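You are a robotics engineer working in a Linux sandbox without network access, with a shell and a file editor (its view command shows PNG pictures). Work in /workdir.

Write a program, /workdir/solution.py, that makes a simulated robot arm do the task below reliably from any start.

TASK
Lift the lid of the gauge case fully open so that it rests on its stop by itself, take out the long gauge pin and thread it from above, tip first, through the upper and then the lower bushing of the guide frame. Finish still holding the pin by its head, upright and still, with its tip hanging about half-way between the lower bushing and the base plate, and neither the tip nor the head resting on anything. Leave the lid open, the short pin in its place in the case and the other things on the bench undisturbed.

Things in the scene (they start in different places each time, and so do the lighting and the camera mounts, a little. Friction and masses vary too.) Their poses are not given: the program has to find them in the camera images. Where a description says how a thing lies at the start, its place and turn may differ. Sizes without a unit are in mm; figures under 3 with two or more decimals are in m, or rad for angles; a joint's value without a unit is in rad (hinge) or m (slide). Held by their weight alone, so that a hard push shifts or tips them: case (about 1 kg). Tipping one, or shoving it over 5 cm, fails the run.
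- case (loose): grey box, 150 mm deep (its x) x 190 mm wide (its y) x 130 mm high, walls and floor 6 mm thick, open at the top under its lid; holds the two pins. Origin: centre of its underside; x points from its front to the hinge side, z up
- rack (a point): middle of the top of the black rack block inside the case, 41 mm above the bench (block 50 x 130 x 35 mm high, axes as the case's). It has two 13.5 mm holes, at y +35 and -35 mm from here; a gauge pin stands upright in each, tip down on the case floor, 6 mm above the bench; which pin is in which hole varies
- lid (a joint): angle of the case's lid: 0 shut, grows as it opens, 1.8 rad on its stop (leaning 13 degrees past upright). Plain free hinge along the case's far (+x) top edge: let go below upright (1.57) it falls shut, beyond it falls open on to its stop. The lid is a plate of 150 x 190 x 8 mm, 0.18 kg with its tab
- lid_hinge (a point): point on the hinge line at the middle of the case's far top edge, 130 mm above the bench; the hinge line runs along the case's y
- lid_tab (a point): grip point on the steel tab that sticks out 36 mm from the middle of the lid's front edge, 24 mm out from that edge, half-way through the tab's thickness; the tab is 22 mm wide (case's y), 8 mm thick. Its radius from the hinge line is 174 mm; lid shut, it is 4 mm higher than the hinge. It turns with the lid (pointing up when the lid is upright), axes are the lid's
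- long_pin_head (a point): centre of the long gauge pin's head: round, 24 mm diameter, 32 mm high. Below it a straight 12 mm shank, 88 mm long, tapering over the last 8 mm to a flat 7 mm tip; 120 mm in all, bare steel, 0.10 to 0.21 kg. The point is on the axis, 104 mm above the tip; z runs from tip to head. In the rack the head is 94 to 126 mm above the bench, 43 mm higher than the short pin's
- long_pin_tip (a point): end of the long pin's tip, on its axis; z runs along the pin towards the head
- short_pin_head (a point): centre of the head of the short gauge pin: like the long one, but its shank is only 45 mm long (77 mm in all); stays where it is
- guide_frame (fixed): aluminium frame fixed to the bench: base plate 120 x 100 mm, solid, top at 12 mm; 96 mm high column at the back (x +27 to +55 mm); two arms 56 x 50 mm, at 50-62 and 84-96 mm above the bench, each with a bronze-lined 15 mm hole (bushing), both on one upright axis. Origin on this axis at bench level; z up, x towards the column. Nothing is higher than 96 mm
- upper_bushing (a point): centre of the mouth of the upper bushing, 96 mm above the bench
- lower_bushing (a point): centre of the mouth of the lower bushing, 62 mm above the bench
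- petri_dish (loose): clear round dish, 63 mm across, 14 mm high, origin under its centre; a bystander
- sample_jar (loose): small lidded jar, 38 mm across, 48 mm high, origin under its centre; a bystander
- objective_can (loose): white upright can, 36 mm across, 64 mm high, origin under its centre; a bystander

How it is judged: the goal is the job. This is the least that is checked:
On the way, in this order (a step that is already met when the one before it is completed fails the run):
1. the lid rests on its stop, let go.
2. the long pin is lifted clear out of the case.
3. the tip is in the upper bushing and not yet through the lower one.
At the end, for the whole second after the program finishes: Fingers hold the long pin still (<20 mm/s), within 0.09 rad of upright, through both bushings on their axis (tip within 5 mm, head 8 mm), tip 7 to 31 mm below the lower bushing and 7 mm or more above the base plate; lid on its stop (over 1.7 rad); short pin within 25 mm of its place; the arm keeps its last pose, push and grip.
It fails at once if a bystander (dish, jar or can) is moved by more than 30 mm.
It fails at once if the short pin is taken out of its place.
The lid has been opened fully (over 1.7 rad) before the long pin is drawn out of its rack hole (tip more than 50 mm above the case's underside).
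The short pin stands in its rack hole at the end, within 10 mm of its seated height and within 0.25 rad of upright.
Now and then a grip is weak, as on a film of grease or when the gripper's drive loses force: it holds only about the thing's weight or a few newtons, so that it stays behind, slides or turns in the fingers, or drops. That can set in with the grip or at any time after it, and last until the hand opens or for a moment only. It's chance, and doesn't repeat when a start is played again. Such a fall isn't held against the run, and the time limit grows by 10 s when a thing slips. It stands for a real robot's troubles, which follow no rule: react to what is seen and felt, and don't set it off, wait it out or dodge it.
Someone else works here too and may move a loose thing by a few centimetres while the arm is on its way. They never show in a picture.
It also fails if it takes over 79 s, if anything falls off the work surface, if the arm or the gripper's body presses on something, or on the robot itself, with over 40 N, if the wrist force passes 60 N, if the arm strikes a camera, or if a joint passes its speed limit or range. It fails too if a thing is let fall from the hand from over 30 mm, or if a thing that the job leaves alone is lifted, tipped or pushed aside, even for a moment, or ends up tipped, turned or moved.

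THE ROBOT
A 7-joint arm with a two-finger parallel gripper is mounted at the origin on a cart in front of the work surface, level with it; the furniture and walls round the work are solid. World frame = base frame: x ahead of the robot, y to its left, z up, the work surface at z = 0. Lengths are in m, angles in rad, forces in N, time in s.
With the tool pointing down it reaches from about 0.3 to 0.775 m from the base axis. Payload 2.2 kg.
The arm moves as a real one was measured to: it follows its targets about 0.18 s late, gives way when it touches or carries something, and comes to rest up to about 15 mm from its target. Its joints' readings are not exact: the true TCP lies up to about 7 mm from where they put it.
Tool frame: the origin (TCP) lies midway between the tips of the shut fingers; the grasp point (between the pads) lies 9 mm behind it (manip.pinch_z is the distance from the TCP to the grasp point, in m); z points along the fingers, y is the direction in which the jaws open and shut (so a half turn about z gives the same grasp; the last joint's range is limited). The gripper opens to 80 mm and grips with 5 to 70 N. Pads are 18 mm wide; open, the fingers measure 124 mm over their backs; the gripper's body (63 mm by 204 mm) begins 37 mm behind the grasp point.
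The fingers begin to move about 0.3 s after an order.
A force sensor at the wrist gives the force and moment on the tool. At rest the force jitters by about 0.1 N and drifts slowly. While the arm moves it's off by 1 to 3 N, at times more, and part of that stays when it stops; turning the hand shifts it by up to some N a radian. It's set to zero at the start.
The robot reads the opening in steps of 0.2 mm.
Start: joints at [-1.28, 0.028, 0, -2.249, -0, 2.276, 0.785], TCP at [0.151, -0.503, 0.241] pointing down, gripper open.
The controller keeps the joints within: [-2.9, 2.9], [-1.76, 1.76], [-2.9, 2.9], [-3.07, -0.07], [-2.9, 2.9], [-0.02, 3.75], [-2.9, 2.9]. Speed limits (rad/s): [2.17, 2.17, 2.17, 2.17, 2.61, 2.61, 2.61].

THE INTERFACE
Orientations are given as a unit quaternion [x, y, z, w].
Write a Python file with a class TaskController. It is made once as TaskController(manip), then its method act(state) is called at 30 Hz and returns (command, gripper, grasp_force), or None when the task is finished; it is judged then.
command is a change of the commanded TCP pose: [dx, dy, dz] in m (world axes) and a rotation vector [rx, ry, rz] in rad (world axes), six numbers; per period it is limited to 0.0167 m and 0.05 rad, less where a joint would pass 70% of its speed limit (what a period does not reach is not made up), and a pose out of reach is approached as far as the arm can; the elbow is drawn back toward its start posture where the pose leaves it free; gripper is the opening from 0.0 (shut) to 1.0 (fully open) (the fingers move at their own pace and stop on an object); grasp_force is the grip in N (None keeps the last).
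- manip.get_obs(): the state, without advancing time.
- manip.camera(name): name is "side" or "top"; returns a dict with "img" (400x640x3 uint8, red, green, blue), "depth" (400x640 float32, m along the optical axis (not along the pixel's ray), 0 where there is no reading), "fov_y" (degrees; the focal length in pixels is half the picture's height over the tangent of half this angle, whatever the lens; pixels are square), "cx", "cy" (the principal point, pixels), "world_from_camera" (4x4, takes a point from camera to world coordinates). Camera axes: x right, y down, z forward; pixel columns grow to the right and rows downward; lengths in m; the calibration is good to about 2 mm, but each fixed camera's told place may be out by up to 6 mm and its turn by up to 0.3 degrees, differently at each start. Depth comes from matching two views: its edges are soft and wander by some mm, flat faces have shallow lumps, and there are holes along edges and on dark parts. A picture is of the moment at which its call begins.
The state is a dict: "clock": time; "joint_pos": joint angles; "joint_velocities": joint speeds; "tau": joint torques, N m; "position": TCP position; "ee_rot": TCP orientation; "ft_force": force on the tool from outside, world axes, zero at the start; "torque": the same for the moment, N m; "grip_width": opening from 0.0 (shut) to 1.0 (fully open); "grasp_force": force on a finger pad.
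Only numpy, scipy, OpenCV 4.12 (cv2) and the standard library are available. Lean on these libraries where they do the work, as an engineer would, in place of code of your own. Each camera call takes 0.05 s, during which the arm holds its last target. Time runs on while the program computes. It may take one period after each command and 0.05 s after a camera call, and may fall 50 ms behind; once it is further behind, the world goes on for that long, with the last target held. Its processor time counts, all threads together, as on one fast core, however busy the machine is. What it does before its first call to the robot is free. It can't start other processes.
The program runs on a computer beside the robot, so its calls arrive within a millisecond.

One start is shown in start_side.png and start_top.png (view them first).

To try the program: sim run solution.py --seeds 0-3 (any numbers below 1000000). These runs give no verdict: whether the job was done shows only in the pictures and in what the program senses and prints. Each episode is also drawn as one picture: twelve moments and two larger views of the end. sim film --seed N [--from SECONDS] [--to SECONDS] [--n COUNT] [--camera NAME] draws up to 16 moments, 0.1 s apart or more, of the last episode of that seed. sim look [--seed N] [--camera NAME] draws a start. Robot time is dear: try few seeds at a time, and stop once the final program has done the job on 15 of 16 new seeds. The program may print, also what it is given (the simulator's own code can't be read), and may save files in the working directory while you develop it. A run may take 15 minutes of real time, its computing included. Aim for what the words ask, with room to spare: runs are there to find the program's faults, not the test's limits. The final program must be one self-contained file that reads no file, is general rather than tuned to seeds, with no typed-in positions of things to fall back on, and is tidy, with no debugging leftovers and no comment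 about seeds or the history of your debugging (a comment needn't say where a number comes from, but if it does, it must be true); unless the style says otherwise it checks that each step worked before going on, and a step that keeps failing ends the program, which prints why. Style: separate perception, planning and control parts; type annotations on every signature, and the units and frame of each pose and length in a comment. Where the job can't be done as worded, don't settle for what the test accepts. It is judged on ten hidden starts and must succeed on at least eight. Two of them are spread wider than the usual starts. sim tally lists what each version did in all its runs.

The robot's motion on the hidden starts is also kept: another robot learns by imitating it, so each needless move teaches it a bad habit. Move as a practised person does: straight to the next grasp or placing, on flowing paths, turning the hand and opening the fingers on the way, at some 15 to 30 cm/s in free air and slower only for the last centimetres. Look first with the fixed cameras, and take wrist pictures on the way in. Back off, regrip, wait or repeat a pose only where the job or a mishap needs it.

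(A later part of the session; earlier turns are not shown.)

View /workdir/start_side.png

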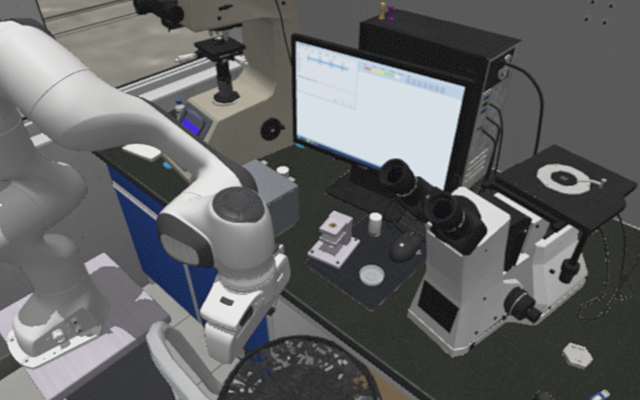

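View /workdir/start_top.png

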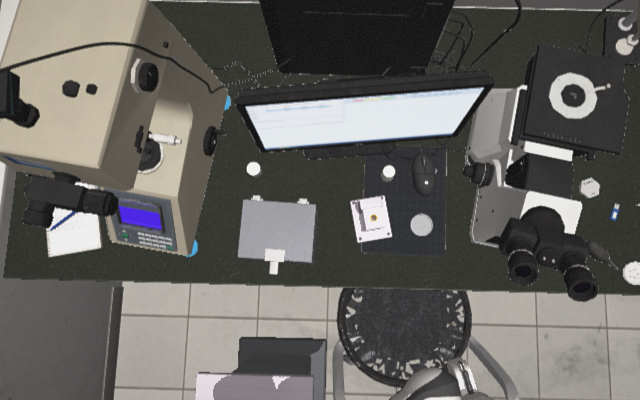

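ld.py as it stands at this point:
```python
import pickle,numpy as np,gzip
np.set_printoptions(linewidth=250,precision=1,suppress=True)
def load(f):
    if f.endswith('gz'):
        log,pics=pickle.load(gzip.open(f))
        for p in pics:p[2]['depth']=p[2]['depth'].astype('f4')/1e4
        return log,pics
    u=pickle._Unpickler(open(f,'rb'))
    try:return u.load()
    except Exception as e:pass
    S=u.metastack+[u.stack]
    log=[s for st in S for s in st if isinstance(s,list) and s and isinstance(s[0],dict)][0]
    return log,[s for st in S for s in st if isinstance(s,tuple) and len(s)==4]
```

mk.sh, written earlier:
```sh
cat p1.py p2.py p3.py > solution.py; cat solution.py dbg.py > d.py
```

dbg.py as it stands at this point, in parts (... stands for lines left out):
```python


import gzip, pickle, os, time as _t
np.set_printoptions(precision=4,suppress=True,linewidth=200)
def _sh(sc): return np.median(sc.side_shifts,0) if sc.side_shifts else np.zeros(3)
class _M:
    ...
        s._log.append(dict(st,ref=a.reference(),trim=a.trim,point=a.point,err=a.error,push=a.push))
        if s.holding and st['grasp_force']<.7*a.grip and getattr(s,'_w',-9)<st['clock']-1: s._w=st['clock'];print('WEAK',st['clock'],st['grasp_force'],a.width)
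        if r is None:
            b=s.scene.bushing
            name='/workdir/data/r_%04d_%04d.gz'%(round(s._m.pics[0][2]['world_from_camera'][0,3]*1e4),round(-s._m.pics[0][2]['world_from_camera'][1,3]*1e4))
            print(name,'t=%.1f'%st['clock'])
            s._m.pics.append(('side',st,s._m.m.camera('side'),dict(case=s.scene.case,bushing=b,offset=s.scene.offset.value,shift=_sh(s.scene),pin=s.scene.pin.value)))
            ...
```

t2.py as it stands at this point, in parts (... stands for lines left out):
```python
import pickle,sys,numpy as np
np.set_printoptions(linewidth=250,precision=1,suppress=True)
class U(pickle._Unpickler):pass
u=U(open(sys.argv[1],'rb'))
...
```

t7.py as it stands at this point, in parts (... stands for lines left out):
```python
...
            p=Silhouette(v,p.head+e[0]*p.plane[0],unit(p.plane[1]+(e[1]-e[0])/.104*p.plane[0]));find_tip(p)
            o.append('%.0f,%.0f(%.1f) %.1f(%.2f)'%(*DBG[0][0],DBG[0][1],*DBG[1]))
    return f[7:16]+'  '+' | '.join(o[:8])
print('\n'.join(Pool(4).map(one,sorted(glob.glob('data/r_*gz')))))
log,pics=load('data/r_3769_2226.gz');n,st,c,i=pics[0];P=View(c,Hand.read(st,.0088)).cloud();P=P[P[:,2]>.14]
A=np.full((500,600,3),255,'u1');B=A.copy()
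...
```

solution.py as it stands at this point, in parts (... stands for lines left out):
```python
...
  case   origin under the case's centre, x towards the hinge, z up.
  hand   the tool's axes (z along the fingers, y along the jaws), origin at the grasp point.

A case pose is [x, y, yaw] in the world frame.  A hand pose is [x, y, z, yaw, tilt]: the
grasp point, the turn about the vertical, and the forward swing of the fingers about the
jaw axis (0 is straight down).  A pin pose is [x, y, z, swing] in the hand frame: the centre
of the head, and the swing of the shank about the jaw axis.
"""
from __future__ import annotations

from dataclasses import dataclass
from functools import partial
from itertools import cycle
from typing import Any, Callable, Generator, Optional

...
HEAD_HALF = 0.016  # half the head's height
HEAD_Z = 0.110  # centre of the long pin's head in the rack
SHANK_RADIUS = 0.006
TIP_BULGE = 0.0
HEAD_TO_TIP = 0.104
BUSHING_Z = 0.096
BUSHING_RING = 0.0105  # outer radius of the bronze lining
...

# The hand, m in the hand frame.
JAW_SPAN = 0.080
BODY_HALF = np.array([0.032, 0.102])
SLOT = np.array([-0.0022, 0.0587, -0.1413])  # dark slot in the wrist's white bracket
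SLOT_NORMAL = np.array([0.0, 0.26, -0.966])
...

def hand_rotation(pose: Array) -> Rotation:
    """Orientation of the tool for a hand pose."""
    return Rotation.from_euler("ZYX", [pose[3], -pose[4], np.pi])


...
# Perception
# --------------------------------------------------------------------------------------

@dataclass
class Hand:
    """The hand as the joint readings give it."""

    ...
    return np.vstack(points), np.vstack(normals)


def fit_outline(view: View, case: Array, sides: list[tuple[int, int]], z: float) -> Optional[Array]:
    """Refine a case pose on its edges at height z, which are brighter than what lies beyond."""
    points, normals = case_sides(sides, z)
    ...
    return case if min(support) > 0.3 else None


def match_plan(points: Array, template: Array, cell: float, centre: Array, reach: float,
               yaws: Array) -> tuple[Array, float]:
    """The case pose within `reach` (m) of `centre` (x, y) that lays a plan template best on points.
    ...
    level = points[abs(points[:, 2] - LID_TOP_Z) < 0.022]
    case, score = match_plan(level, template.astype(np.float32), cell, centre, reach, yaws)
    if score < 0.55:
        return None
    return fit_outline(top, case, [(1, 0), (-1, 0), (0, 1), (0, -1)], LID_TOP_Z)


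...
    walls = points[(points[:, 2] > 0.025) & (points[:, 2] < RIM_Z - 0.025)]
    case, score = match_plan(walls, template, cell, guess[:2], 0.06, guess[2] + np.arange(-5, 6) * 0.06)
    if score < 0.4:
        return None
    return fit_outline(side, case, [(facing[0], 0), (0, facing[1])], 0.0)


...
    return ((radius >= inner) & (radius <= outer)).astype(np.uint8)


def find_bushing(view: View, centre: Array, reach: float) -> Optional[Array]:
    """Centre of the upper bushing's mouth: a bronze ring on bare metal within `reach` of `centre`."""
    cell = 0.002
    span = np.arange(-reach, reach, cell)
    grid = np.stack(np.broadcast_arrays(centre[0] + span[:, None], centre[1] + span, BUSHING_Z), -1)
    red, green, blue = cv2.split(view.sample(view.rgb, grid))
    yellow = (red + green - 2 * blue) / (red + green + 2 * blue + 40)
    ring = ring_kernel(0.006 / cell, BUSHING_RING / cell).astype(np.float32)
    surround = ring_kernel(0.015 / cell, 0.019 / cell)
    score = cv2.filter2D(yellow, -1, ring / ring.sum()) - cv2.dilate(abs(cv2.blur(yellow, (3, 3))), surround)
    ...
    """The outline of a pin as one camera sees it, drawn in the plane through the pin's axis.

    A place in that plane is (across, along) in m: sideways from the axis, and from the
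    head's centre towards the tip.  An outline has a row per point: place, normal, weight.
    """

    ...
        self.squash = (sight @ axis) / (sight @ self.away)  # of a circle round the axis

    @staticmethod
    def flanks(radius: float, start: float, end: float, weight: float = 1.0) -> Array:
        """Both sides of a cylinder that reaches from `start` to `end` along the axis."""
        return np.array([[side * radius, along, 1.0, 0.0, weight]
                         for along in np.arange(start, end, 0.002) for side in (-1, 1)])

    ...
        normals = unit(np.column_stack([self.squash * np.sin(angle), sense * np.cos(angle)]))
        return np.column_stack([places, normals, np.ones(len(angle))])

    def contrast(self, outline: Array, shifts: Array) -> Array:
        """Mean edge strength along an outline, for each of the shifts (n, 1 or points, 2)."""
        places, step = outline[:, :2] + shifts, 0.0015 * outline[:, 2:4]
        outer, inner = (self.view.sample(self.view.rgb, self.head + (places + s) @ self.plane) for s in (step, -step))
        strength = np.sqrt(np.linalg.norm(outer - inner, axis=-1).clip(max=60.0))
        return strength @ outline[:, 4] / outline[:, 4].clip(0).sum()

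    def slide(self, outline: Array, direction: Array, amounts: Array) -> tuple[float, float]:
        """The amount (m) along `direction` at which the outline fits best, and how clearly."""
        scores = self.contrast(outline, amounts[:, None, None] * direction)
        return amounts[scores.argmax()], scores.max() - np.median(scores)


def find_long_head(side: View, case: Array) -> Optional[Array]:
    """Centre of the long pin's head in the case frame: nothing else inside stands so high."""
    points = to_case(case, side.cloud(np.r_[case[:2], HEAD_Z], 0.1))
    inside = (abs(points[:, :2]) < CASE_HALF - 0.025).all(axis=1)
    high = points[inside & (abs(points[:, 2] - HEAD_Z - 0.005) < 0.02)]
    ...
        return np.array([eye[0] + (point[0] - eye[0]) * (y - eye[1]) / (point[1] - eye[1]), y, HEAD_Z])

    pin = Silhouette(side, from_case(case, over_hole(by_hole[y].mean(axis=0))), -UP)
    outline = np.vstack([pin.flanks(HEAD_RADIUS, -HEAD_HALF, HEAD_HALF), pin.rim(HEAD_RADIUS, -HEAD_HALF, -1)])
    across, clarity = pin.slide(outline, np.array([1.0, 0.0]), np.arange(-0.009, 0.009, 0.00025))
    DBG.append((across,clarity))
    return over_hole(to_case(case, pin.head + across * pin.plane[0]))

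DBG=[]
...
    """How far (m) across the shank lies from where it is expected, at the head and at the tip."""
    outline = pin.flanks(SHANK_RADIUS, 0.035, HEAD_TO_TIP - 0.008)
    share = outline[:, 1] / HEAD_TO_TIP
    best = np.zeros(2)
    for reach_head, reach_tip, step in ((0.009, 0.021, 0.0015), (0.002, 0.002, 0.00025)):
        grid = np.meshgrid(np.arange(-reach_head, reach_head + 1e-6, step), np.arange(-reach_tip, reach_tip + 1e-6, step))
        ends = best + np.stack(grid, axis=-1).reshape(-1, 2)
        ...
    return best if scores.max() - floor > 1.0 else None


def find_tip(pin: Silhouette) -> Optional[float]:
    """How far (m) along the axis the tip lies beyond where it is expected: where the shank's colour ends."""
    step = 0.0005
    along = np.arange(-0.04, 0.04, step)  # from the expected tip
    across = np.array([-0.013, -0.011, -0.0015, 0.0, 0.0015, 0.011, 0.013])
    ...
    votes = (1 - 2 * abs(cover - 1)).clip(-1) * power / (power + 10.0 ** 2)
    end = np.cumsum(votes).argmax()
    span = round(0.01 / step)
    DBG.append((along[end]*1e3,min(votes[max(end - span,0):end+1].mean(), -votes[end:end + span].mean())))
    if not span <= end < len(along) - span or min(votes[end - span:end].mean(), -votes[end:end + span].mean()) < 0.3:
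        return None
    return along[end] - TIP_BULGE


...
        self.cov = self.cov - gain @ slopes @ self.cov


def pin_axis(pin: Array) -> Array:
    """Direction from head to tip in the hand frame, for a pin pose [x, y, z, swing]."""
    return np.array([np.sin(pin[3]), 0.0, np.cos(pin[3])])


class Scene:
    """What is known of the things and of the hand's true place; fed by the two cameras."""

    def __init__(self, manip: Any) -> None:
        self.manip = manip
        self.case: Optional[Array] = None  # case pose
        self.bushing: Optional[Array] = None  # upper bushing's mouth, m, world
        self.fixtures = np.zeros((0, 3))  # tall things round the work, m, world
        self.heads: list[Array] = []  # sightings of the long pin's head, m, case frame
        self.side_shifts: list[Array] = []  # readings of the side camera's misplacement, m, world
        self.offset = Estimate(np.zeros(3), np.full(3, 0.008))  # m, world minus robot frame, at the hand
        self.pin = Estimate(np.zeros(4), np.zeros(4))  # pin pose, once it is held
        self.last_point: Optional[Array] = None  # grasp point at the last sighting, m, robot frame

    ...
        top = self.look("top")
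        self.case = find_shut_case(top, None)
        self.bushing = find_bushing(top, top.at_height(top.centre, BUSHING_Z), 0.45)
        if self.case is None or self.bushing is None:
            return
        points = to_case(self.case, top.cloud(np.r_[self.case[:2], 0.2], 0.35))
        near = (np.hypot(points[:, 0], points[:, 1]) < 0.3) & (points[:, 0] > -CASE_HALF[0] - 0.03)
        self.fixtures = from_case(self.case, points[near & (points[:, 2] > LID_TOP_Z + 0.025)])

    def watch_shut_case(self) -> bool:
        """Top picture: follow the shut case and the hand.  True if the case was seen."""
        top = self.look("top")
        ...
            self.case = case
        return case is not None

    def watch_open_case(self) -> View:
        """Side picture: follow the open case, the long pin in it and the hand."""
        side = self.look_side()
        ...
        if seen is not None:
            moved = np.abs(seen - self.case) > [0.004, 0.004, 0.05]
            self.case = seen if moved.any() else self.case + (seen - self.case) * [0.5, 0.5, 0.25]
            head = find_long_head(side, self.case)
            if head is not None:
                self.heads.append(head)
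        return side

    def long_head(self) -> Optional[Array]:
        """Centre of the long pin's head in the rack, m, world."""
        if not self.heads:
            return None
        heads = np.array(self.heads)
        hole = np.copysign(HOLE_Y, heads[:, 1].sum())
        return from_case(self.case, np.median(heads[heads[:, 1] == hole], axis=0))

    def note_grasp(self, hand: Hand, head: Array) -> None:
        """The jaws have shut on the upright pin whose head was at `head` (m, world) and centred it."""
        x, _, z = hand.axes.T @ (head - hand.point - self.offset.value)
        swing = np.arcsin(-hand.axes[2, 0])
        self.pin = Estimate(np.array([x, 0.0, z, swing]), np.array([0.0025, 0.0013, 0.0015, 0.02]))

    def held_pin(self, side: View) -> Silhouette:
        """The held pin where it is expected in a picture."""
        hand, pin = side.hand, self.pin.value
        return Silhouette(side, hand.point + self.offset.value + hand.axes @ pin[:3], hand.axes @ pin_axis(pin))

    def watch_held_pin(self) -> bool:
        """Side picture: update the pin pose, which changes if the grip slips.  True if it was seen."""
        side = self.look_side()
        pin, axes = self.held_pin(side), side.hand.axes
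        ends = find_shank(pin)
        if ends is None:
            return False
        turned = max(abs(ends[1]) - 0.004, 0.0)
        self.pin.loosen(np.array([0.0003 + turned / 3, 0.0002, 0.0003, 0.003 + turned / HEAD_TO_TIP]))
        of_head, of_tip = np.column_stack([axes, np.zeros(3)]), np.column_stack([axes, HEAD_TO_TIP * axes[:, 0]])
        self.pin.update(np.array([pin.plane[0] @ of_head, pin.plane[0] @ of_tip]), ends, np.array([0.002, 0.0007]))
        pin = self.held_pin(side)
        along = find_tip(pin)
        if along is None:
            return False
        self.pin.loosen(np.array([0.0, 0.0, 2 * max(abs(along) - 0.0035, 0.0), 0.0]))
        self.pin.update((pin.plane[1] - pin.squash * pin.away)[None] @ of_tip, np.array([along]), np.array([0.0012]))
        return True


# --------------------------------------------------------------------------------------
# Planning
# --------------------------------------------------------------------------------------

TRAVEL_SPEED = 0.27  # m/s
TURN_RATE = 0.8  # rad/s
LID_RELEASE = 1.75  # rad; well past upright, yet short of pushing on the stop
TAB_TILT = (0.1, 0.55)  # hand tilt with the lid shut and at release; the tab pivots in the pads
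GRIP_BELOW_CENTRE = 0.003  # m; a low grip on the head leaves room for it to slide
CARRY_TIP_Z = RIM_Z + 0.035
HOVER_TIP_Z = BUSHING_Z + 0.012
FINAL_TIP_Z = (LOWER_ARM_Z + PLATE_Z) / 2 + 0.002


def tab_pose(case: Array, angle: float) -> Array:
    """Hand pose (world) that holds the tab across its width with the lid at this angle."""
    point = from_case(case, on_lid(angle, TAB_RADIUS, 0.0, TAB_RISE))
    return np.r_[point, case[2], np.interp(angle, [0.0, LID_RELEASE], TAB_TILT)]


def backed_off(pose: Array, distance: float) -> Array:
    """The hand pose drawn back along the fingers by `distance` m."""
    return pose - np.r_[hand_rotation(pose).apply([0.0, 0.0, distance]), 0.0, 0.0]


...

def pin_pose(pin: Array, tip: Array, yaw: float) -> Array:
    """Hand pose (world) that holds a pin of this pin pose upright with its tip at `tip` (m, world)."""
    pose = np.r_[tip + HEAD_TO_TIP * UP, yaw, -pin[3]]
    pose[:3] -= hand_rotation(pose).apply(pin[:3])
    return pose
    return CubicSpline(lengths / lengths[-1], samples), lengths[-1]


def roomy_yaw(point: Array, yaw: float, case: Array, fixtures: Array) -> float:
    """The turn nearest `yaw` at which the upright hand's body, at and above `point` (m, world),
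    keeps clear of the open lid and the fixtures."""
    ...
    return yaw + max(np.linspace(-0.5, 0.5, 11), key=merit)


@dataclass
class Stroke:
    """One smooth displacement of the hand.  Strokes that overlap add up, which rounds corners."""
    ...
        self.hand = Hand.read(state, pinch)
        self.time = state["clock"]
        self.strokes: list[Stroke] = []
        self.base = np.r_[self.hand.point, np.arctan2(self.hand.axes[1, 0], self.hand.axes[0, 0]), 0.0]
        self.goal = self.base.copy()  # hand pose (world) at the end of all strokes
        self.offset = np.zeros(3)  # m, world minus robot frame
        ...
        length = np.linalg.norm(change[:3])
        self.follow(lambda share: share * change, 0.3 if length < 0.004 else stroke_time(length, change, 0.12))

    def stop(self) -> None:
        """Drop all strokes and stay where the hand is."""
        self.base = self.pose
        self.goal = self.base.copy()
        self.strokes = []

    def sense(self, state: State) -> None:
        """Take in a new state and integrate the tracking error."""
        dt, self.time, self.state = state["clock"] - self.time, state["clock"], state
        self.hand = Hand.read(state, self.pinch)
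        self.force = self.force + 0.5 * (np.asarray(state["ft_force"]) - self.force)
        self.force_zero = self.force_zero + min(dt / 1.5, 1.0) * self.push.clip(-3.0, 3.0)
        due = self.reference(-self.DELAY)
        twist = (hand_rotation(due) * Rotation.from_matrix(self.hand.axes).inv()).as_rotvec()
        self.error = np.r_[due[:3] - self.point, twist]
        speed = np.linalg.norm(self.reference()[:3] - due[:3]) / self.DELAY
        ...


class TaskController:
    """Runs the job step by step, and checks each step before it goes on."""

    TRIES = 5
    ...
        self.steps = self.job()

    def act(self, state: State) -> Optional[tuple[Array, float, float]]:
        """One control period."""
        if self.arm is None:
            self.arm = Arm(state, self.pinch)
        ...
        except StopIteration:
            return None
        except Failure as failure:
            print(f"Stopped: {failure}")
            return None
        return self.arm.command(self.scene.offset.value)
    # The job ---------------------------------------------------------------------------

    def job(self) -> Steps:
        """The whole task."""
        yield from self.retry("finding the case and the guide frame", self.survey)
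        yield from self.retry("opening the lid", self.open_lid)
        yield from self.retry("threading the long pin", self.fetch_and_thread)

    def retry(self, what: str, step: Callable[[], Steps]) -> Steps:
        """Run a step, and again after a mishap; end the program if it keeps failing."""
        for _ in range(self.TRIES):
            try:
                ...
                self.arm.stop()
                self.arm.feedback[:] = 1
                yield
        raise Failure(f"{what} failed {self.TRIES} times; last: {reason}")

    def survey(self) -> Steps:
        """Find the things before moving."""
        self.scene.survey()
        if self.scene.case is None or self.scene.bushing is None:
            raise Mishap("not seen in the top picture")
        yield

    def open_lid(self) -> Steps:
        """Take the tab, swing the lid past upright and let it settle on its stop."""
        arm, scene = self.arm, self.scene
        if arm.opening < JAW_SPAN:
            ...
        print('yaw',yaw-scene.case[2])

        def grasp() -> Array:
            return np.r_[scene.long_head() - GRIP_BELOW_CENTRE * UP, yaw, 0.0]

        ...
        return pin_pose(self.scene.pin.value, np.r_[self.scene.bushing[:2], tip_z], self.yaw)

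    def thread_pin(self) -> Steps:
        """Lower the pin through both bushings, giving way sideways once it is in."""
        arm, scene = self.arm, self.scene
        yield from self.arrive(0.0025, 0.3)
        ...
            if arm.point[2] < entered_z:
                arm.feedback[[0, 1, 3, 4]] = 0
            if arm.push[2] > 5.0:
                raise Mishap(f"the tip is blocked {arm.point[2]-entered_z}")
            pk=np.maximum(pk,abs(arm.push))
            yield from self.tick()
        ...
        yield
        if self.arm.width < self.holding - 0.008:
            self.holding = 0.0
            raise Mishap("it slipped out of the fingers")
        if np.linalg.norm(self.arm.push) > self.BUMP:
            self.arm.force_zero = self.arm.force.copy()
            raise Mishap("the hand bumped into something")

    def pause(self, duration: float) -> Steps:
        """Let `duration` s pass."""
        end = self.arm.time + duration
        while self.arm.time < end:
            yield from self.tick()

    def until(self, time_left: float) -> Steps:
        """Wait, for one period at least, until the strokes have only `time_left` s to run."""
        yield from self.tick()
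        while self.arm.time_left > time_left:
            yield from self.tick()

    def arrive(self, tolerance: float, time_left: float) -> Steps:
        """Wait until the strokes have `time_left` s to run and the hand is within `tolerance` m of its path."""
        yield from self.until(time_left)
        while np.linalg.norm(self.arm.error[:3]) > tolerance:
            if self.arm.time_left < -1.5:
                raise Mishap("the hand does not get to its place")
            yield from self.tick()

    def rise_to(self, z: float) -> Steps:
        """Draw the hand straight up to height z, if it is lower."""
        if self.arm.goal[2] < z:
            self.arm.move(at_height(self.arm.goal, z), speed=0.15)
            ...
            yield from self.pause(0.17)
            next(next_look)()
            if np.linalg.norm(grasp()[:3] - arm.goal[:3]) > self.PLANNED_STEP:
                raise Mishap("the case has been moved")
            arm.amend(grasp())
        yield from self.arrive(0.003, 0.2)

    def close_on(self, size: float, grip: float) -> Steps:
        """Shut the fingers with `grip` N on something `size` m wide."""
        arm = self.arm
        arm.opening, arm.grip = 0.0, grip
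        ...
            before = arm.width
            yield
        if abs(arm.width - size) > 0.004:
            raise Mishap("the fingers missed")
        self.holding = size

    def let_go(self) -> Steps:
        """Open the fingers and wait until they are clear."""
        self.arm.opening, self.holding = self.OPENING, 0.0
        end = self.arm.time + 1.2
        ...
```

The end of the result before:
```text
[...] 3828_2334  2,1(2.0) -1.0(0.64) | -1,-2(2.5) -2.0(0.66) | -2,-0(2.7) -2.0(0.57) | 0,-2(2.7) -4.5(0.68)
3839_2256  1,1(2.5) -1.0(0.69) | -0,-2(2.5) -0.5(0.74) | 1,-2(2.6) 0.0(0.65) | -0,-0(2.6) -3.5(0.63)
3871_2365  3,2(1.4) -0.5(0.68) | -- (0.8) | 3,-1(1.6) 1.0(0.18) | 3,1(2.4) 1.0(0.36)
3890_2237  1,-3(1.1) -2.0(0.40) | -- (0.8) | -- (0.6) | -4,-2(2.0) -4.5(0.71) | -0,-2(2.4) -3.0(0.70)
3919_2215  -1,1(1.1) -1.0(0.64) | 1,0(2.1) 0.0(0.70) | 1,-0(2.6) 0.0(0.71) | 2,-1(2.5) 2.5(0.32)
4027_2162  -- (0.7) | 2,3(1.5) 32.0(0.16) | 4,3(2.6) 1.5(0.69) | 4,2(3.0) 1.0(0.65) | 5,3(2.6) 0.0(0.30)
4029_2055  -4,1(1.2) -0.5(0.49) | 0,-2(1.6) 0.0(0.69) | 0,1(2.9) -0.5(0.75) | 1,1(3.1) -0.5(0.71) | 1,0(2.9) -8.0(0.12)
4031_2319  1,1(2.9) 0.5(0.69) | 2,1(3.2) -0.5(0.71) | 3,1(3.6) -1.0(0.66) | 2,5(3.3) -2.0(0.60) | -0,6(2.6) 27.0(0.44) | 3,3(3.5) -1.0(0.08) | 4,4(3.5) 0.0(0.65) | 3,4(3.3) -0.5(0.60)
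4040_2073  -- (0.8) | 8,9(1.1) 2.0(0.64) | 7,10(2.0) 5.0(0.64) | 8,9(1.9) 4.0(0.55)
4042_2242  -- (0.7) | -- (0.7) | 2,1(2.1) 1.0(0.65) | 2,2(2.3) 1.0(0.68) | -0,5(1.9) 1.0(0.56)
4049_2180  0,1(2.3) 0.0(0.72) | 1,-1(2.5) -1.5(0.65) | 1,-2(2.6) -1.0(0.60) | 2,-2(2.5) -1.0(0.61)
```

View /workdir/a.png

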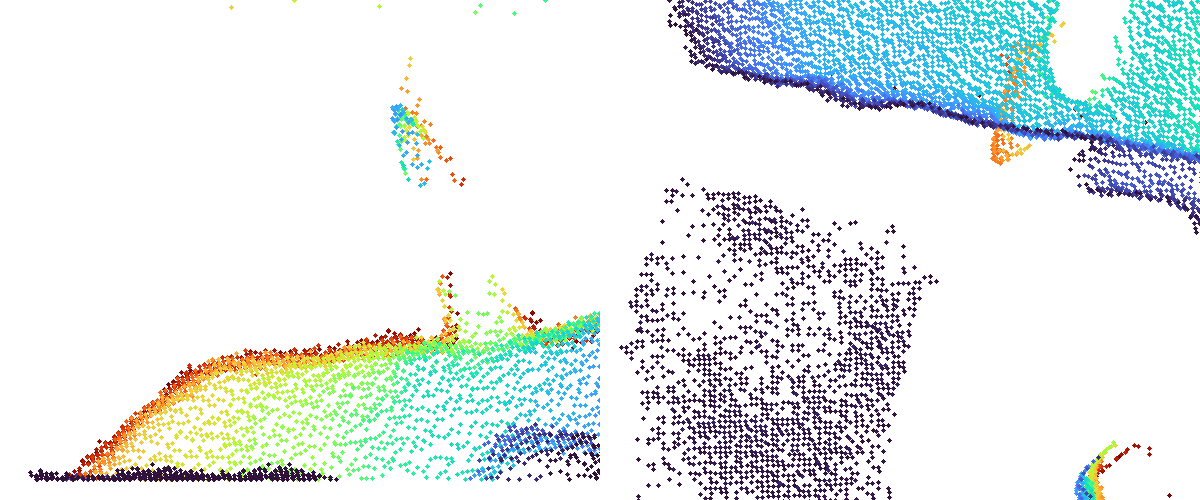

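```bash
cd /workdir; cat p1.py p2.py > base.py; python3 - <<'E'
s=open('base.py').read()
def rep(a,b,n=1):
    global s
    assert a in s,a
    s=s.replace(a,b)
def cut(a,b,new):
    global s
    i=s.index(a);j=s.index(b,i);s=s[:i]+new+s[j:]
cut('A case pose is','"""\nfrom __future','''Poses
  case pose  [x, y, yaw] in the world frame.
  hand pose  [x, y, z, yaw, tilt, roll] in the world frame: the grasp point, the turn about the
             vertical, and the swing of the fingers forward and to the left (0 is straight down).
  pin pose   [x, y, z, lean_x, lean_y] in the hand frame: the centre of the held pin's head, and
             the slopes of its shank against the fingers.

Cameras and joint readings disagree by more than the bushings allow.  So the side camera is
lined up with the top one on the upper bushing, and both locate the hand by a slot on its wrist.
''')
rep('[pose[3], -pose[4], np.pi]','[pose[3], -pose[4], np.pi + pose[5]]')
rep('TIP_BULGE = 0.0\n','')
rep('    return along[end] - TIP_BULGE','    return along[end] - 0.001  # the rim of the flat tip shows a little below its centre')
cut('    DBG.append((along[end]','        return None','''    if not span <= end < len(along) - span or min(votes[end - span:end].mean(), -votes[end:end + span].mean()) < 0.5:
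''')
rep('    DBG.append((across,clarity))\n','');rep('\nDBG=[]\n','\n\n');rep('across, clarity = pin.slide(outline, np.array([1.0, 0.0]), np.arange(-0.009, 0.009, 0.00025))','''options = np.arange(-0.009, 0.009, 0.00025)
    across = options[pin.contrast(outline, options[:, None, None] * [1.0, 0.0]).argmax()]''')
cut('\n    def slide(','\n\ndef find_long_head','')
cut('    def rim(','    def contrast','''    def crown(self) -> Array:
        """The far half of the rim of the head's top."""
        angle = np.linspace(-1.4, 1.4, 15)
        sine, cosine = np.sin(angle), np.cos(angle)
        places = np.column_stack([HEAD_RADIUS * sine, -HEAD_HALF - self.squash * HEAD_RADIUS * cosine])
        return np.hstack([places, unit(np.column_stack([self.squash * sine, -cosine]))])

''')
rep('pin.rim(HEAD_RADIUS, -HEAD_HALF, -1)','pin.crown()');rep(', weight: float = 1.0','');rep(', 1.0, 0.0, weight]',', 1.0, 0.0]');rep('place, normal, weight.','place and normal.')
rep('''        strength = np.sqrt(np.linalg.norm(outer - inner, axis=-1).clip(max=60.0))
        return strength @ outline[:, 4] / outline[:, 4].clip(0).sum()''','''        return np.sqrt(np.linalg.norm(outer - inner, axis=-1).clip(max=60.0)).mean(axis=1)''')
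rep('outline[:, 2:4]','outline[:, 2:]')
cut('    best = np.zeros(2)\n    for reach_head','\n\ndef find_tip','''
    def search(around: Array, reach_head: float, reach_tip: float, step: float) -> tuple[Array, Array]:
        spans = [np.arange(-reach, reach + step / 2, step) for reach in (reach_head, reach_tip)]
        ends = around + np.stack(np.meshgrid(*spans), axis=-1).reshape(-1, 2)
        across = np.outer(ends[:, 0], 1 - share) + np.outer(ends[:, 1], share)
        scores = pin.contrast(outline, across[..., None] * [1.0, 0.0])
        return ends[scores.argmax()], scores

    rough, rough_scores = search(np.zeros(2), 0.009, 0.021, 0.0015)
    best, scores = search(rough, 0.002, 0.002, 0.00025)
    return best if scores.max() - np.median(rough_scores) > 1.2 else None
''')
# case fitting
cut('def fit_outline','def match_plan','''def fit_outline(view: View, case: Array, sides: list[tuple[int, int]], z: float,
                reaches: tuple[float, ...]) -> tuple[Array, float]:
    """Refine a case pose on its edges at height z, which are brighter than what lies beyond.

    Edges are sought within each of `reaches` (m) in turn.  Also returns the share of edge points
    that agree, along the case's axis that has fewer of them.
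    """
    points, normals = case_sides(sides, z)
    slopes = np.column_stack([normals[:, :2], np.cross(points, normals)[:, 2]])
    for reach in reaches:
        offsets, fall = edge_offsets(view, view.grey, from_case(case, points), normals @ turn(case[2]).T, reach)
        seen = fall > 0.7
        step = least_squares(lambda x: (slopes @ x - offsets) * seen, np.zeros(3),
                             jac=lambda x: slopes * seen[:, None], loss="cauchy",
                             f_scale=reach / 7, x_scale=[1, 1, 12], max_nfev=15).x
        case = case + turn(case[2]) @ step
    agrees = seen & (np.abs(slopes @ step - offsets) < 0.002)
    return case, min(agrees[normals[:, axis] != 0].mean() for axis in (0, 1))


def choose_outline(view: View, guess: Optional[Array], rough: Array, sides: list[tuple[int, int]],
                   z: float) -> Optional[Array]:
    """Case pose from its edges: near the `rough` one from depth, or still at `guess` if that fits as well."""
    case, support = fit_outline(view, rough, sides, z, (0.014, 0.006))
    if guess is not None and 0.003 < np.linalg.norm(case[:2] - guess[:2]) < 0.025:
        stayed, stayed_support = fit_outline(view, guess, sides, z, (0.006,))
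        if stayed_support > support - 0.1:
            case, support = stayed, stayed_support
    return case if support > 0.3 else None


''')
rep('return fit_outline(top, case, [','return choose_outline(top, guess, case, [');rep('return fit_outline(side, case, [','return choose_outline(side, guess, case, [')
rep('''    red, green, blue = cv2.split(view.sample(view.rgb, grid))
    yellow = (red + green - 2 * blue) / (red + green + 2 * blue + 40)
''','    yellow = yellowness(view, grid)\n')
rep('def find_bushing','''def yellowness(view: View, points: Array) -> Array:
    """How bronze a grid of points looks, in light or shade; about 0 on bare metal."""
    red, green, blue = cv2.split(view.sample(view.rgb, points))
    return (red + green - 2 * blue) / (red + green + 2 * blue + 40)


def ring_exposure(side: View, bushing: Array) -> float:
    """How much of the bronze ring shows beside the threaded pin, relative to in front of it.

    A head that has sunk down to the frame covers the sides of the ring but not its front.
    """
    towards = np.arctan2(*(side.origin - bushing)[1::-1])
    angle = towards + np.radians(np.add.outer([0, 110, -110], [-15, 0, 15]))
    radial = np.stack([np.cos(angle), np.sin(angle), 0 * angle], axis=-1)
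    metal = np.median(yellowness(side, bushing + 0.019 * radial))
    front, left, right = yellowness(side, bushing + 0.009 * radial).mean(axis=1) - metal
    return max(left, right) / max(front, 0.02)


def find_bushing''')
cut('def pin_axis','class Scene','''def pin_axis(pin: Array) -> Array:
    """Direction from head to tip in the hand frame, for a pin pose."""
    return unit(np.r_[pin[3:], 1.0])


def pin_slopes(axes: Array, along: float) -> Array:
    """World shift (3x5) per change of pin pose of the point `along` m below the head's centre."""
    return np.column_stack([axes, along * axes[:, :2]])


''')
rep('Estimate(np.zeros(4), np.zeros(4))','Estimate(np.zeros(5), np.zeros(5))')
cut('        if self.case is None or self.bushing is None:\n            return\n        points','    def watch_shut_case','''        points = top.cloud()
        self.fixtures = points[(points[:, 2] > LID_TOP_Z + 0.025) & (points[:, 2] < 0.5)]

''')
cut('    def watch_shut_case','    def watch_open_case','''    def watch_shut_case(self) -> None:
        """Top picture: follow the shut case and the hand."""
        top = self.look("top")
        self.sight_hand(top)
        case = find_shut_case(top, self.case)
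        if case is not None:
            self.case = case

''')
rep('''            head = find_long_head(side, self.case)
''','''            fingers_clear = side.hand.point[2] > RIM_Z + 0.035
            head = find_long_head(side, self.case) if fingers_clear else None
''')
cut('    def long_head','        heads = np','''    def long_head(self) -> Array:
        """Centre of the long pin's head in the rack, m, world."""
''')
cut('    def note_grasp','# -------','''    def note_grasp(self, hand: Hand, head: Array) -> None:
        """The jaws have shut on the upright pin whose head was at `head` (m, world) and centred it."""
        x, _, z = hand.axes.T @ (head - hand.point - self.offset.value)
        self.pin = Estimate(np.array([x, 0.0, z, -hand.axes[2, 0], 0.0]),
                            np.array([0.0025, 0.001, 0.0012, 0.02, 0.008]))

    def note_slip(self) -> None:
        """The pin may have slid and turned in the fingers."""
        self.pin.loosen(np.array([0.001, 0.0, 0.01, 0.04, 0.025]))

    def tip(self, hand: Hand) -> Array:
        """End of the held pin, m, world."""
        pin = self.pin.value
        return hand.point + self.offset.value + hand.axes @ (pin[:3] + HEAD_TO_TIP * pin_axis(pin))

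    def note_touch(self, hand: Hand, z: float) -> None:
        """The held pin's tip stands on something at height z."""
        self.pin.update(pin_slopes(hand.axes, HEAD_TO_TIP)[2:], z - self.tip(hand)[2:], np.array([0.001]))

    def held_pin(self, side: View) -> Silhouette:
        """The held pin where it is expected in a picture."""
        axis = side.hand.axes @ pin_axis(self.pin.value)
        return Silhouette(side, self.tip(side.hand) - HEAD_TO_TIP * axis, axis)

    def watch_held_pin(self) -> None:
        """Side picture: update the pin pose, freely if the pin is clearly not where it was."""
        side = self.look_side()
        of_head, of_tip = pin_slopes(side.hand.axes, 0.0), pin_slopes(side.hand.axes, HEAD_TO_TIP)
        pin = self.held_pin(side)
        ends = find_shank(pin)
        if ends is None:
            return
        turned = max(abs(ends[1]) - 0.004, 0.0)
        self.pin.loosen(np.array([0.0003 + turned / 3, 0.0, 0.0, 0.003 + turned / HEAD_TO_TIP, 0.0]))
        self.pin.update(np.array([pin.plane[0] @ of_head, pin.plane[0] @ of_tip]), ends, np.array([0.0025, 0.001]))
        pin = self.held_pin(side)
        along = find_tip(pin)
        if along is not None:
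            self.pin.loosen(np.array([0.0, 0.0, 2 * max(abs(along) - 0.004, 0.0), 0.0, 0.0]))
            seen_along = pin.plane[1] - pin.squash * pin.away
            self.pin.update(seen_along[None] @ of_tip, np.array([along]), np.array([0.0014]))


''')
cut('LID_RELEASE = 1.75','GRIP_BELOW','''TAB_TILT = 0.1  # rad, with the lid shut; the tab pivots between the pads as it rises
''')
cut('def tab_pose','def backed_off','''def tab_pose(case: Array, angle: float = 0.0, tilt: float = TAB_TILT) -> Array:
    """Hand pose that holds the tab across its width with the lid at this angle."""
    return np.r_[from_case(case, on_lid(angle, TAB_RADIUS, 0.0, TAB_RISE)), case[2], tilt, 0.0]


def head_pose(head: Array, yaw: float) -> Array:
    """Hand pose that grips an upright pin by its head, whose centre is at `head` (m, world)."""
    return np.r_[head - GRIP_BELOW_CENTRE * UP, yaw, 0.0, 0.0]


''')
rep('[0.0, 0.0, distance]), 0.0, 0.0]','[0.0, 0.0, distance]), np.zeros(3)]')
rep('yaw, -pin[3]]','yaw, -pin[3], pin[4]]')
cut('def roomy_yaw','@dataclass\nclass Stroke','''def clearance(pose: Array, things: Array) -> float:
    """Room (m), up to 25 mm, between the hand's body and points (m, world); stray points count for little."""
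    near = things[np.abs(things - pose[:3]).max(axis=1) < 0.16]
    local = (near - pose[:3]) @ hand_rotation(pose).as_matrix() - BODY_CENTRE
    gaps = np.linalg.norm((abs(local) - BODY_HALF).clip(0), axis=1)
    return float(np.sort(np.r_[gaps, np.full(5, 0.025)])[:5].mean())


def lid_swing(case: Array, fixtures: Array) -> Callable[[float], Array]:
    """Path of hand poses that opens the lid: well past upright, yet short of pushing on the stop."""

    def merit(end: tuple[float, float]) -> float:
        return clearance(tab_pose(case, *end), fixtures) + 0.06 * end[0] - 0.02 * end[1]

    angle, tilt = max(product((LID_STOP - 0.05, LID_STOP - 0.12), (0.55, 0.7, 0.85)), key=merit)
    return lambda share: tab_pose(case, share * angle, TAB_TILT + share * (tilt - TAB_TILT))


def roomy_yaw(pose: Array, case: Array, fixtures: Array) -> float:
    """The yaw nearest the hand pose's at which the hand can come down clear of the open lid and fixtures."""
    radius, y = np.meshgrid(np.linspace(0, LID_LENGTH, 16), np.linspace(-1, 1, 39) * CASE_HALF[1])
    things = np.vstack([from_case(case, on_lid(LID_STOP, radius, y, 0.0)).reshape(-1, 3), fixtures])
    things = things[np.abs(things[:, :2] - pose[:2]).max(axis=1) < 0.14]

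    def merit(extra: float) -> float:
        room = min(clearance(pose + [0, 0, lift, extra, 0, 0], things) for lift in (0.0, 0.07, 0.14))
        return room - 0.02 * abs(extra)

    return pose[3] + max(np.linspace(-0.5, 0.5, 11), key=merit)


''')
rep('BODY_HALF = np.array([0.032, 0.102])','BODY_CENTRE = np.array([0.0, 0.0, -0.070])\nBODY_HALF = np.array([0.032, 0.102, 0.033])')
rep('from functools import partial\n','');rep('import cycle','import cycle, product')
rep('self.hand.axes[0, 0]), 0.0]','self.hand.axes[0, 0]), 0.0, 0.0]')
cut('    def stop(','    def sense','''    def stop(self) -> None:
        """Drop all strokes and stay where the hand is; for when it has met something."""
        self.base = self.pose
        self.goal = self.base.copy()
        self.strokes = []

    def brake(self) -> None:
        """Drop all strokes and run out smoothly."""
        time, pose = 0.2, self.reference()
        change = (pose - self.reference(-0.02)) / 0.02 * time
        self.strokes = [Stroke(self.time - time, 2 * time, lambda share: share * change)]
        self.base, self.goal = pose - change / 2, pose + change / 2

''')
open('base.py','w').write(s)
E
cat > p3.py <<'E'


class TaskController:
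    """Runs the job step by step, and checks each step before it goes on."""

    TRIES = 7
    OPENING = 0.048  # m; passes the tab and the head, and fits between pin and case wall
    STANDOFF = 0.055  # m behind a grasp, from where the hand comes in straight
    TAB_GRIP = 12.0  # N; light, so that the tab can pivot
    PIN_GRIP = 55.0  # N
    BUMP = 14.0  # N of unexpected push on the hand
    BLOCKED = 6.0  # N of push on the tip
    # Where to aim (x, y in m, world, from the bushings' axis) after the tip was blocked n times.
    AIMS = np.array([[0, 0], [0, 0], [-1, -1], [1, 1], [1, -1], [-1, 1]]) * 0.0028

    def __init__(self, manip: Any) -> None:
        self.pinch = manip.pinch_z
        self.scene = Scene(manip)
        self.arm: Optional[Arm] = None
        self.holding = 0.0  # m, width of the thing that should be in the fingers; 0 if none
        self.slipped = False  # the pin may have moved in the fingers since it was gripped
        self.pin_in_frame = False  # where the pin is if it is not in the hand
        self.blocks = 0  # times that the tip was blocked
        self.frame_yaw = 0.0  # rad, of the hand over the guide frame
        self.steps = self.job()

    def act(self, state: State) -> Optional[tuple[Array, float, float]]:
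        """One control period."""
        if self.arm is None:
            self.arm = Arm(state, self.pinch)
        self.arm.sense(state)
        try:
            next(self.steps)
        except StopIteration:
            return None
        except Failure as failure:
            print(f"Stopped: {failure}")
            return None
        return self.arm.command(self.scene.offset.value)

    # The job ---------------------------------------------------------------------------

    def job(self) -> Steps:
        """The whole task."""
        yield from self.retry("finding the case and the guide frame", self.survey)
        yield from self.retry("opening the lid", self.open_lid)
        yield from self.retry("threading the long pin", self.fetch_and_thread)

    def retry(self, what: str, step: Callable[[], Steps]) -> Steps:
        """Run a step, and again after a mishap; end the program if it keeps failing."""
        for _ in range(self.TRIES):
            try:
                return (yield from step())
            except Mishap as mishap:
                print(f"At {self.arm.time:.1f} s, {what}: {mishap}")
                self.arm.brake()
                yield
        raise Failure(f"{what} failed {self.TRIES} times")

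    def survey(self) -> Steps:
        """Find the things before moving."""
        self.scene.survey()
        if self.scene.case is None or self.scene.bushing is None:
            raise Mishap("not seen in the top picture")
        yield

    def open_lid(self) -> Steps:
        """Take the tab, swing the lid past upright and let it settle on its stop."""
        arm, scene = self.arm, self.scene
        if arm.opening == 0.0:
            yield from self.let_go()
        if scene.lid_raised and (yield from self.lid_settles()):
            return
        arm.opening = self.OPENING
        yield from self.rise_to(LID_TOP_Z + 0.045)
        arm.move(backed_off(tab_pose(scene.case), self.STANDOFF))
        yield from self.reach(lambda: tab_pose(scene.case), [scene.watch_shut_case, scene.look_side])
        yield from self.close_on(TAB_WIDTH, self.TAB_GRIP)
        scene.lid_raised = True
        scene.heads.clear()
        arm.feedback[:] = 0.5
        arm.follow(lid_swing(scene.case, scene.fixtures), 2.5)
        for time_left in (1.0, 0.65, 0.3):
            yield from self.until(time_left)
            scene.watch_open_case()
        yield from self.until(0.2)
        arm.feedback[:] = 0
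        yield from self.let_go()
        if not (yield from self.lid_settles()):
            raise Mishap("the lid fell shut")

    def lid_settles(self) -> Steps:
        """Watch the free lid: True when it is on its stop, False when it is shut."""
        scene = self.scene
        for _ in range(10):
            side = scene.watch_open_case()
            if lid_is_at(side, scene.case, LID_STOP):
                return True
            if lid_is_at(side, scene.case, 0.0):
                scene.lid_raised = False
                return False
            yield from self.pause(0.1)
        self.arm.move(backed_off(self.arm.goal, 0.03), speed=0.1)
        yield from self.until(0.0)
        raise Mishap("the lid is neither open nor shut")

    def fetch_and_thread(self) -> Steps:
        """Get the long pin to its final place from wherever an earlier try left it."""
        if not self.pin_in_frame:
            if not self.holding:
                yield from self.take_pin()
            yield from self.carry_pin()
            yield from self.thread_pin()
        if self.slipped or not self.holding:
            yield from self.reseat_pin()
        yield from self.check_pin()

    def take_pin(self) -> Steps:
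        """Grip the long pin in the rack by its head."""
        arm, scene = self.arm, self.scene
        if arm.opening == 0.0 or arm.goal[2] < RIM_Z + 0.04:
            yield from self.let_go()
            yield from self.rise_to(RIM_Z + 0.045)
            scene.heads.clear()
        for _ in range(10):
            if scene.heads:
                break
            scene.watch_open_case()
            yield from self.pause(0.1)
        else:
            raise Failure("the long pin stands neither in the rack nor in the guide frame")
        yaw = roomy_yaw(head_pose(scene.long_head(), scene.case[2]), scene.case, scene.fixtures)
        standoff = backed_off(head_pose(scene.long_head(), yaw), self.STANDOFF)
        arm.move(at_height(standoff, max(arm.goal[2], standoff[2])), standoff, speed=0.22)
        yield from self.reach(lambda: head_pose(scene.long_head(), yaw), [scene.watch_open_case, scene.watch_hand])
        yield from self.grip_pin(scene.long_head())
        # Turned a little as the arm swings, which also shows the side camera the pin between the jaws.
        natural = 0.6 * np.arctan2(scene.bushing[1], scene.bushing[0])
        final = pin_pose(scene.pin.value, np.r_[scene.bushing[:2], FINAL_TIP_Z], natural)
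        self.frame_yaw = roomy_yaw(final, scene.case, scene.fixtures)

    def grip_pin(self, head: Array) -> Steps:
        """Shut the fingers on the standing pin, whose head's centre is at `head` (m, world)."""
        yield from self.close_on(2 * HEAD_RADIUS, self.PIN_GRIP)
        self.scene.note_grasp(self.arm.hand, head)
        self.slipped = False

    def threading_pose(self, tip_z: float) -> Array:
        """Hand pose with the pin on the bushings' axis and its tip at this height."""
        aim = self.scene.bushing[:2] + self.AIMS[self.blocks % len(self.AIMS)]
        return pin_pose(self.scene.pin.value, np.r_[aim, tip_z], self.frame_yaw)

    def carry_pin(self) -> Steps:
        """Lift the pin clear, see how it sits in the fingers, and head for the upper bushing."""
        arm, scene = self.arm, self.scene
        carry_z = CARRY_TIP_Z + HEAD_TO_TIP
        gripped_at = scene.pin.value[2]
        arm.feedback[:] = 1
        arm.move(at_height(arm.goal, carry_z), speed=0.22)
        yield from self.until(0.55)
        arm.move(at_height(self.threading_pose(0.0), carry_z))
        for time_left in (1.0, 0.75):
            yield from self.until(time_left)
            scene.watch_hand()
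        yield from self.until(0.5)
        scene.watch_held_pin()
        yield from self.until(0.4)
        arm.amend(at_height(self.threading_pose(0.0), carry_z))
        arm.move(self.threading_pose(HOVER_TIP_Z), speed=0.11)
        # The pin is looked at while the frame is not yet behind its tip.
        for look in (scene.watch_held_pin, scene.watch_held_pin, scene.watch_hand):
            yield from self.pause(0.11)
            look()
            arm.amend(self.threading_pose(HOVER_TIP_Z))
        self.slipped |= abs(scene.pin.value[2] - gripped_at) > 0.005

    def thread_pin(self) -> Steps:
        """Lower the pin through both bushings, giving way sideways once it is in."""
        arm, scene = self.arm, self.scene
        yield from self.arrive(0.0025, 0.35)
        self.pin_in_frame = True
        arm.move(self.threading_pose(FINAL_TIP_Z), speed=0.04 if self.slipped else 0.065)
        if (yield from self.lower_pin()):
            return
        tip_z = scene.tip(arm.hand)[2]
        if tip_z < LOWER_ARM_Z - 0.005:
            self.slipped = True
            return
        self.pin_in_frame = False
        self.blocks += 1
        scene.note_slip()
        if tip_z > BUSHING_Z - 0.006:
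            scene.note_touch(arm.hand, BUSHING_Z)
        raise Mishap("the tip is blocked")

    def lower_pin(self) -> Steps:
        """See a downward stroke through; stop and return False if the tip meets something."""
        arm = self.arm
        while arm.time_left > -0.2:
            if self.scene.tip(arm.hand)[2] < BUSHING_Z:
                arm.feedback[[0, 1, 3, 4]] = 0
            yield
            if arm.push[2] > self.BLOCKED:
                arm.stop()
                return False
            self.check_grip()
        return True

    def reseat_pin(self) -> Steps:
        """After a slip: stand the threaded pin on the base plate, grip it afresh and lift it to its height."""
        arm, scene = self.arm, self.scene
        head = np.r_[scene.bushing[:2], PLATE_Z + HEAD_TO_TIP]
        grasp = head_pose(head, self.frame_yaw)
        if self.holding and arm.push[2] < self.BLOCKED / 2:
            arm.move(at_height(arm.goal, grasp[2]), speed=0.035)
            yield from self.lower_pin()
        yield from self.let_go()
        arm.move(grasp, speed=0.08)
        yield from self.arrive(0.003, 0.1)
        yield from self.grip_pin(head)
        arm.feedback[2] = 1
        arm.move(at_height(arm.goal, arm.goal[2] + FINAL_TIP_Z - PLATE_Z), speed=0.06)
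        yield from self.until(-0.2)

    def check_pin(self) -> Steps:
        """The pin must hang at its height in a sound grip."""
        yield from self.arrive(0.005, -0.2)
        if ring_exposure(self.scene.look_side(), self.scene.bushing) < 0.3:
            self.slipped = True
        yield from self.tick()
        if self.slipped:
            raise Mishap("the pin has slid in the fingers")

    # Building blocks -------------------------------------------------------------------

    def check_grip(self) -> None:
        """Notice a lost thing, and a grip on the pin that has gone weak."""
        arm = self.arm
        if arm.width < self.holding - 0.008:
            self.holding = 0.0
            raise Mishap("it slipped out of the fingers")
        if self.holding == 2 * HEAD_RADIUS and arm.state["grasp_force"] < 0.35 * self.PIN_GRIP:
            if not self.slipped:
                self.scene.note_slip()
            self.slipped = True

    def tick(self) -> Steps:
        """Let one period pass, watching the grip and for bumps."""
        yield
        self.check_grip()
        if np.linalg.norm(self.arm.push) > self.BUMP:
            self.arm.stop()
            self.arm.force_zero = self.arm.force.copy()
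            raise Mishap("the hand bumped into something")

    def pause(self, duration: float) -> Steps:
        """Let `duration` s pass."""
        end = self.arm.time + duration
        while self.arm.time < end:
            yield from self.tick()

    def until(self, time_left: float) -> Steps:
        """Wait, for one period at least, until the strokes have only `time_left` s to run."""
        yield from self.tick()
        while self.arm.time_left > time_left:
            yield from self.tick()

    def arrive(self, tolerance: float, time_left: float) -> Steps:
        """Wait until the strokes have `time_left` s to run and the hand is within `tolerance` m of its path."""
        arm = self.arm
        yield from self.until(time_left)
        end = arm.time + 2.0
        while np.linalg.norm(arm.error[:3] * arm.feedback[:3]) > tolerance:
            if arm.time > end:
                raise Mishap("the hand does not get to its place")
            yield from self.tick()

    def rise_to(self, z: float) -> Steps:
        """Draw the hand straight up to height z, if it is lower."""
        if self.arm.goal[2] < z:
            self.arm.move(at_height(self.arm.goal, z), speed=0.15)
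            yield from self.until(0.2)

    def reach(self, grasp: Callable[[], Array], looks: list[Callable[[], Any]]) -> Steps:
        """Flow on from the stroke to the standoff into the grasp (a hand pose), following it by sight."""
        arm, next_look = self.arm, cycle(looks)
        for time_left in (1.05, 0.82, 0.6):
            yield from self.until(time_left)
            next(next_look)()
            arm.amend(backed_off(grasp(), self.STANDOFF))
        yield from self.until(0.5)
        arm.move(grasp(), speed=0.11)
        for _ in range(4):
            yield from self.pause(0.17)
            next(next_look)()
            if np.linalg.norm(grasp()[:3] - arm.goal[:3]) > 0.008:
                raise Mishap("the case has been moved")
            arm.amend(grasp())
        yield from self.arrive(0.003, 0.2)

    def close_on(self, size: float, grip: float) -> Steps:
        """Shut the fingers with `grip` N on something `size` m wide."""
        arm = self.arm
        arm.opening, arm.grip = 0.0, grip
        end, before = arm.time + 1.5, JAW_SPAN
        while arm.time < end and not before - 0.0005 < arm.width < size + 0.004:
            if arm.width < size + 0.012:
                arm.feedback[:] = 0
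            before = arm.width
            yield
        if abs(arm.width - size) > 0.004:
            raise Mishap("the fingers missed")
        self.holding = size

    def let_go(self) -> Steps:
        """Open the fingers and wait until they are clear."""
        self.arm.opening, self.holding = self.OPENING, 0.0
        end = self.arm.time + 1.2
        while self.arm.width < 0.034 and self.arm.time < end:
            yield
        self.arm.feedback[:] = 1
E
python3 - <<'E'
s=open('p3.py').read().replace("scene.lid_raised","self.lid_raised").replace("        self.slipped = False  # the pin may","        self.lid_raised = False  # the lid has been lifted and not seen shut since\n        self.slipped = False  # the pin may")
open('solution.py','w').write(open('base.py').read()+s)
s=open('dbg.py').read()
s=s.replace("            b=s.scene.bushing\n","""            b=s.scene.bushing;sc=s.scene
            v=View(s._m.pics[-1][2],a.hand);v.origin=v.origin+_sh(sc)
            print('END tip',(sc.tip(a.hand)-b*[1,1,0])*1e3,'pin',sc.pin.value*1e3,'ring %.2f'%ring_exposure(v,b),'yaw %.2f'%s.frame_yaw,'grip',st['grasp_force'],'z %.1f'%(a.point[2]*1e3))
            print('case',s._m.pics[1][3]['case']*1e3,sc.case*1e3,'bush',b[:2]*1e3,'head',np.median(sc.heads,0)[:2]*1e3 if sc.heads else '','tilt %.2f'%max(l['ref'][4] for l in s._log))
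""").replace("precision=4","precision=1")
open('dbg.py','w').write(s)
E
rm p1.py p2.py p3.py base.py s0.py; echo 'cat solution.py dbg.py > d.py' > mk.sh; sh mk.sh
cat > t8.py <<'E'
from ld import *
from solution import *
import glob
from multiprocessing import Pool
def one(f):
    log,pics=load(f);n,st,c,i=pics[-1];v=View(c,Hand.read(st,.0088));v.origin=v.origin+i['shift'];o='%s ring %.2f'%(f,ring_exposure(v,i['bushing']));case=pics[1][3]['case']
    for n,st,c,i in pics[1:]:
        if n=='top' and st['grip_width']>.5 and st['position'][2]<.2 and st['position'][0]<.5 and st['clock']<7:
            r=find_shut_case(View(c,Hand.read(st,.0088)),case);o+=' %s'%(None if r is None else np.round(np.linalg.norm((r-case)[:2])*1e3,1))
    sc=pics[0];P=View(sc[2],Hand.read(sc[1],.0088)).cloud();fx=P[(P[:,2]>.163)&(P[:,2]<.5)]
    e=lid_swing(case,fx)(1.);h=head_pose(from_case(case,np.array([-.02,.035,.11])),case[2]);y=roomy_yaw(h,case,fx)
    return o+'  | tilt %.2f clr %.0f  pin yaw %.1f clr %.0f'%(e[4],clearance(e,fx)*1e3,y-case[2],clearance(h,fx)*1e3)
print('\n'.join(Pool(4).map(one,sorted(glob.glob('data/r_*gz')))))
E
python3 t8.py
```

```text
data/r_3769_2226.gz ring 1.59 0.1 0.0 0.1 0.3  | tilt 0.55 clr 12  pin yaw 0.0 clr 2
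data/r_3782_2114.gz ring 0.97 0.1 0.0 0.1  | tilt 0.55 clr 25  pin yaw 0.0 clr 25
data/r_3791_2220.gz ring 0.84 0.0 0.2 0.1  | tilt 0.55 clr 25  pin yaw 0.0 clr 25
data/r_3793_2178.gz ring 1.06 0.4 0.2 0.4 1.1  | tilt 0.55 clr 25  pin yaw 0.3 clr 11
data/r_3802_2193.gz ring 1.38 0.1 0.1 0.2  | tilt 0.55 clr 25  pin yaw 0.0 clr 25
data/r_3828_2334.gz ring 0.86 0.0 0.0 0.1 0.1  | tilt 0.55 clr 25  pin yaw 0.0 clr 24
data/r_3839_2256.gz ring 1.04 0.0 0.2 0.2 0.3 0.3 0.5 0.3 0.1 0.1 0.2 0.3 0.2 0.2  | tilt 0.55 clr 25  pin yaw 0.0 clr 25
data/r_3871_2365.gz ring 1.17 0.0 0.0 0.0 0.2  | tilt 0.55 clr 25  pin yaw 0.4 clr 16
data/r_3890_2237.gz ring 1.01 0.1 0.0 0.1  | tilt 0.55 clr 25  pin yaw 0.5 clr 10
data/r_3919_2215.gz ring 0.90 0.1 0.0 0.1  | tilt 0.55 clr 25  pin yaw 0.0 clr 25
data/r_4027_2162.gz ring 1.09 0.0 0.0 0.0  | tilt 0.55 clr 25  pin yaw 0.0 clr 25
data/r_4029_2055.gz ring 1.24 0.1 0.1 0.1  | tilt 0.55 clr 25  pin yaw 0.0 clr 25
data/r_4031_2319.gz ring 1.15 0.0 0.1 0.2  | tilt 0.55 clr 25  pin yaw 0.0 clr 25
data/r_4040_2073.gz ring 1.01 0.1 0.2 0.1  | tilt 0.55 clr 25  pin yaw 0.0 clr 25
data/r_4042_2242.gz ring 1.05 0.0 0.1 0.6  | tilt 0.55 clr 25  pin yaw 0.0 clr 25
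data/r_4049_2180.gz ring 1.21 0.1 0.3 0.5  | tilt 0.55 clr 25  pin yaw 0.0 clr 25
```

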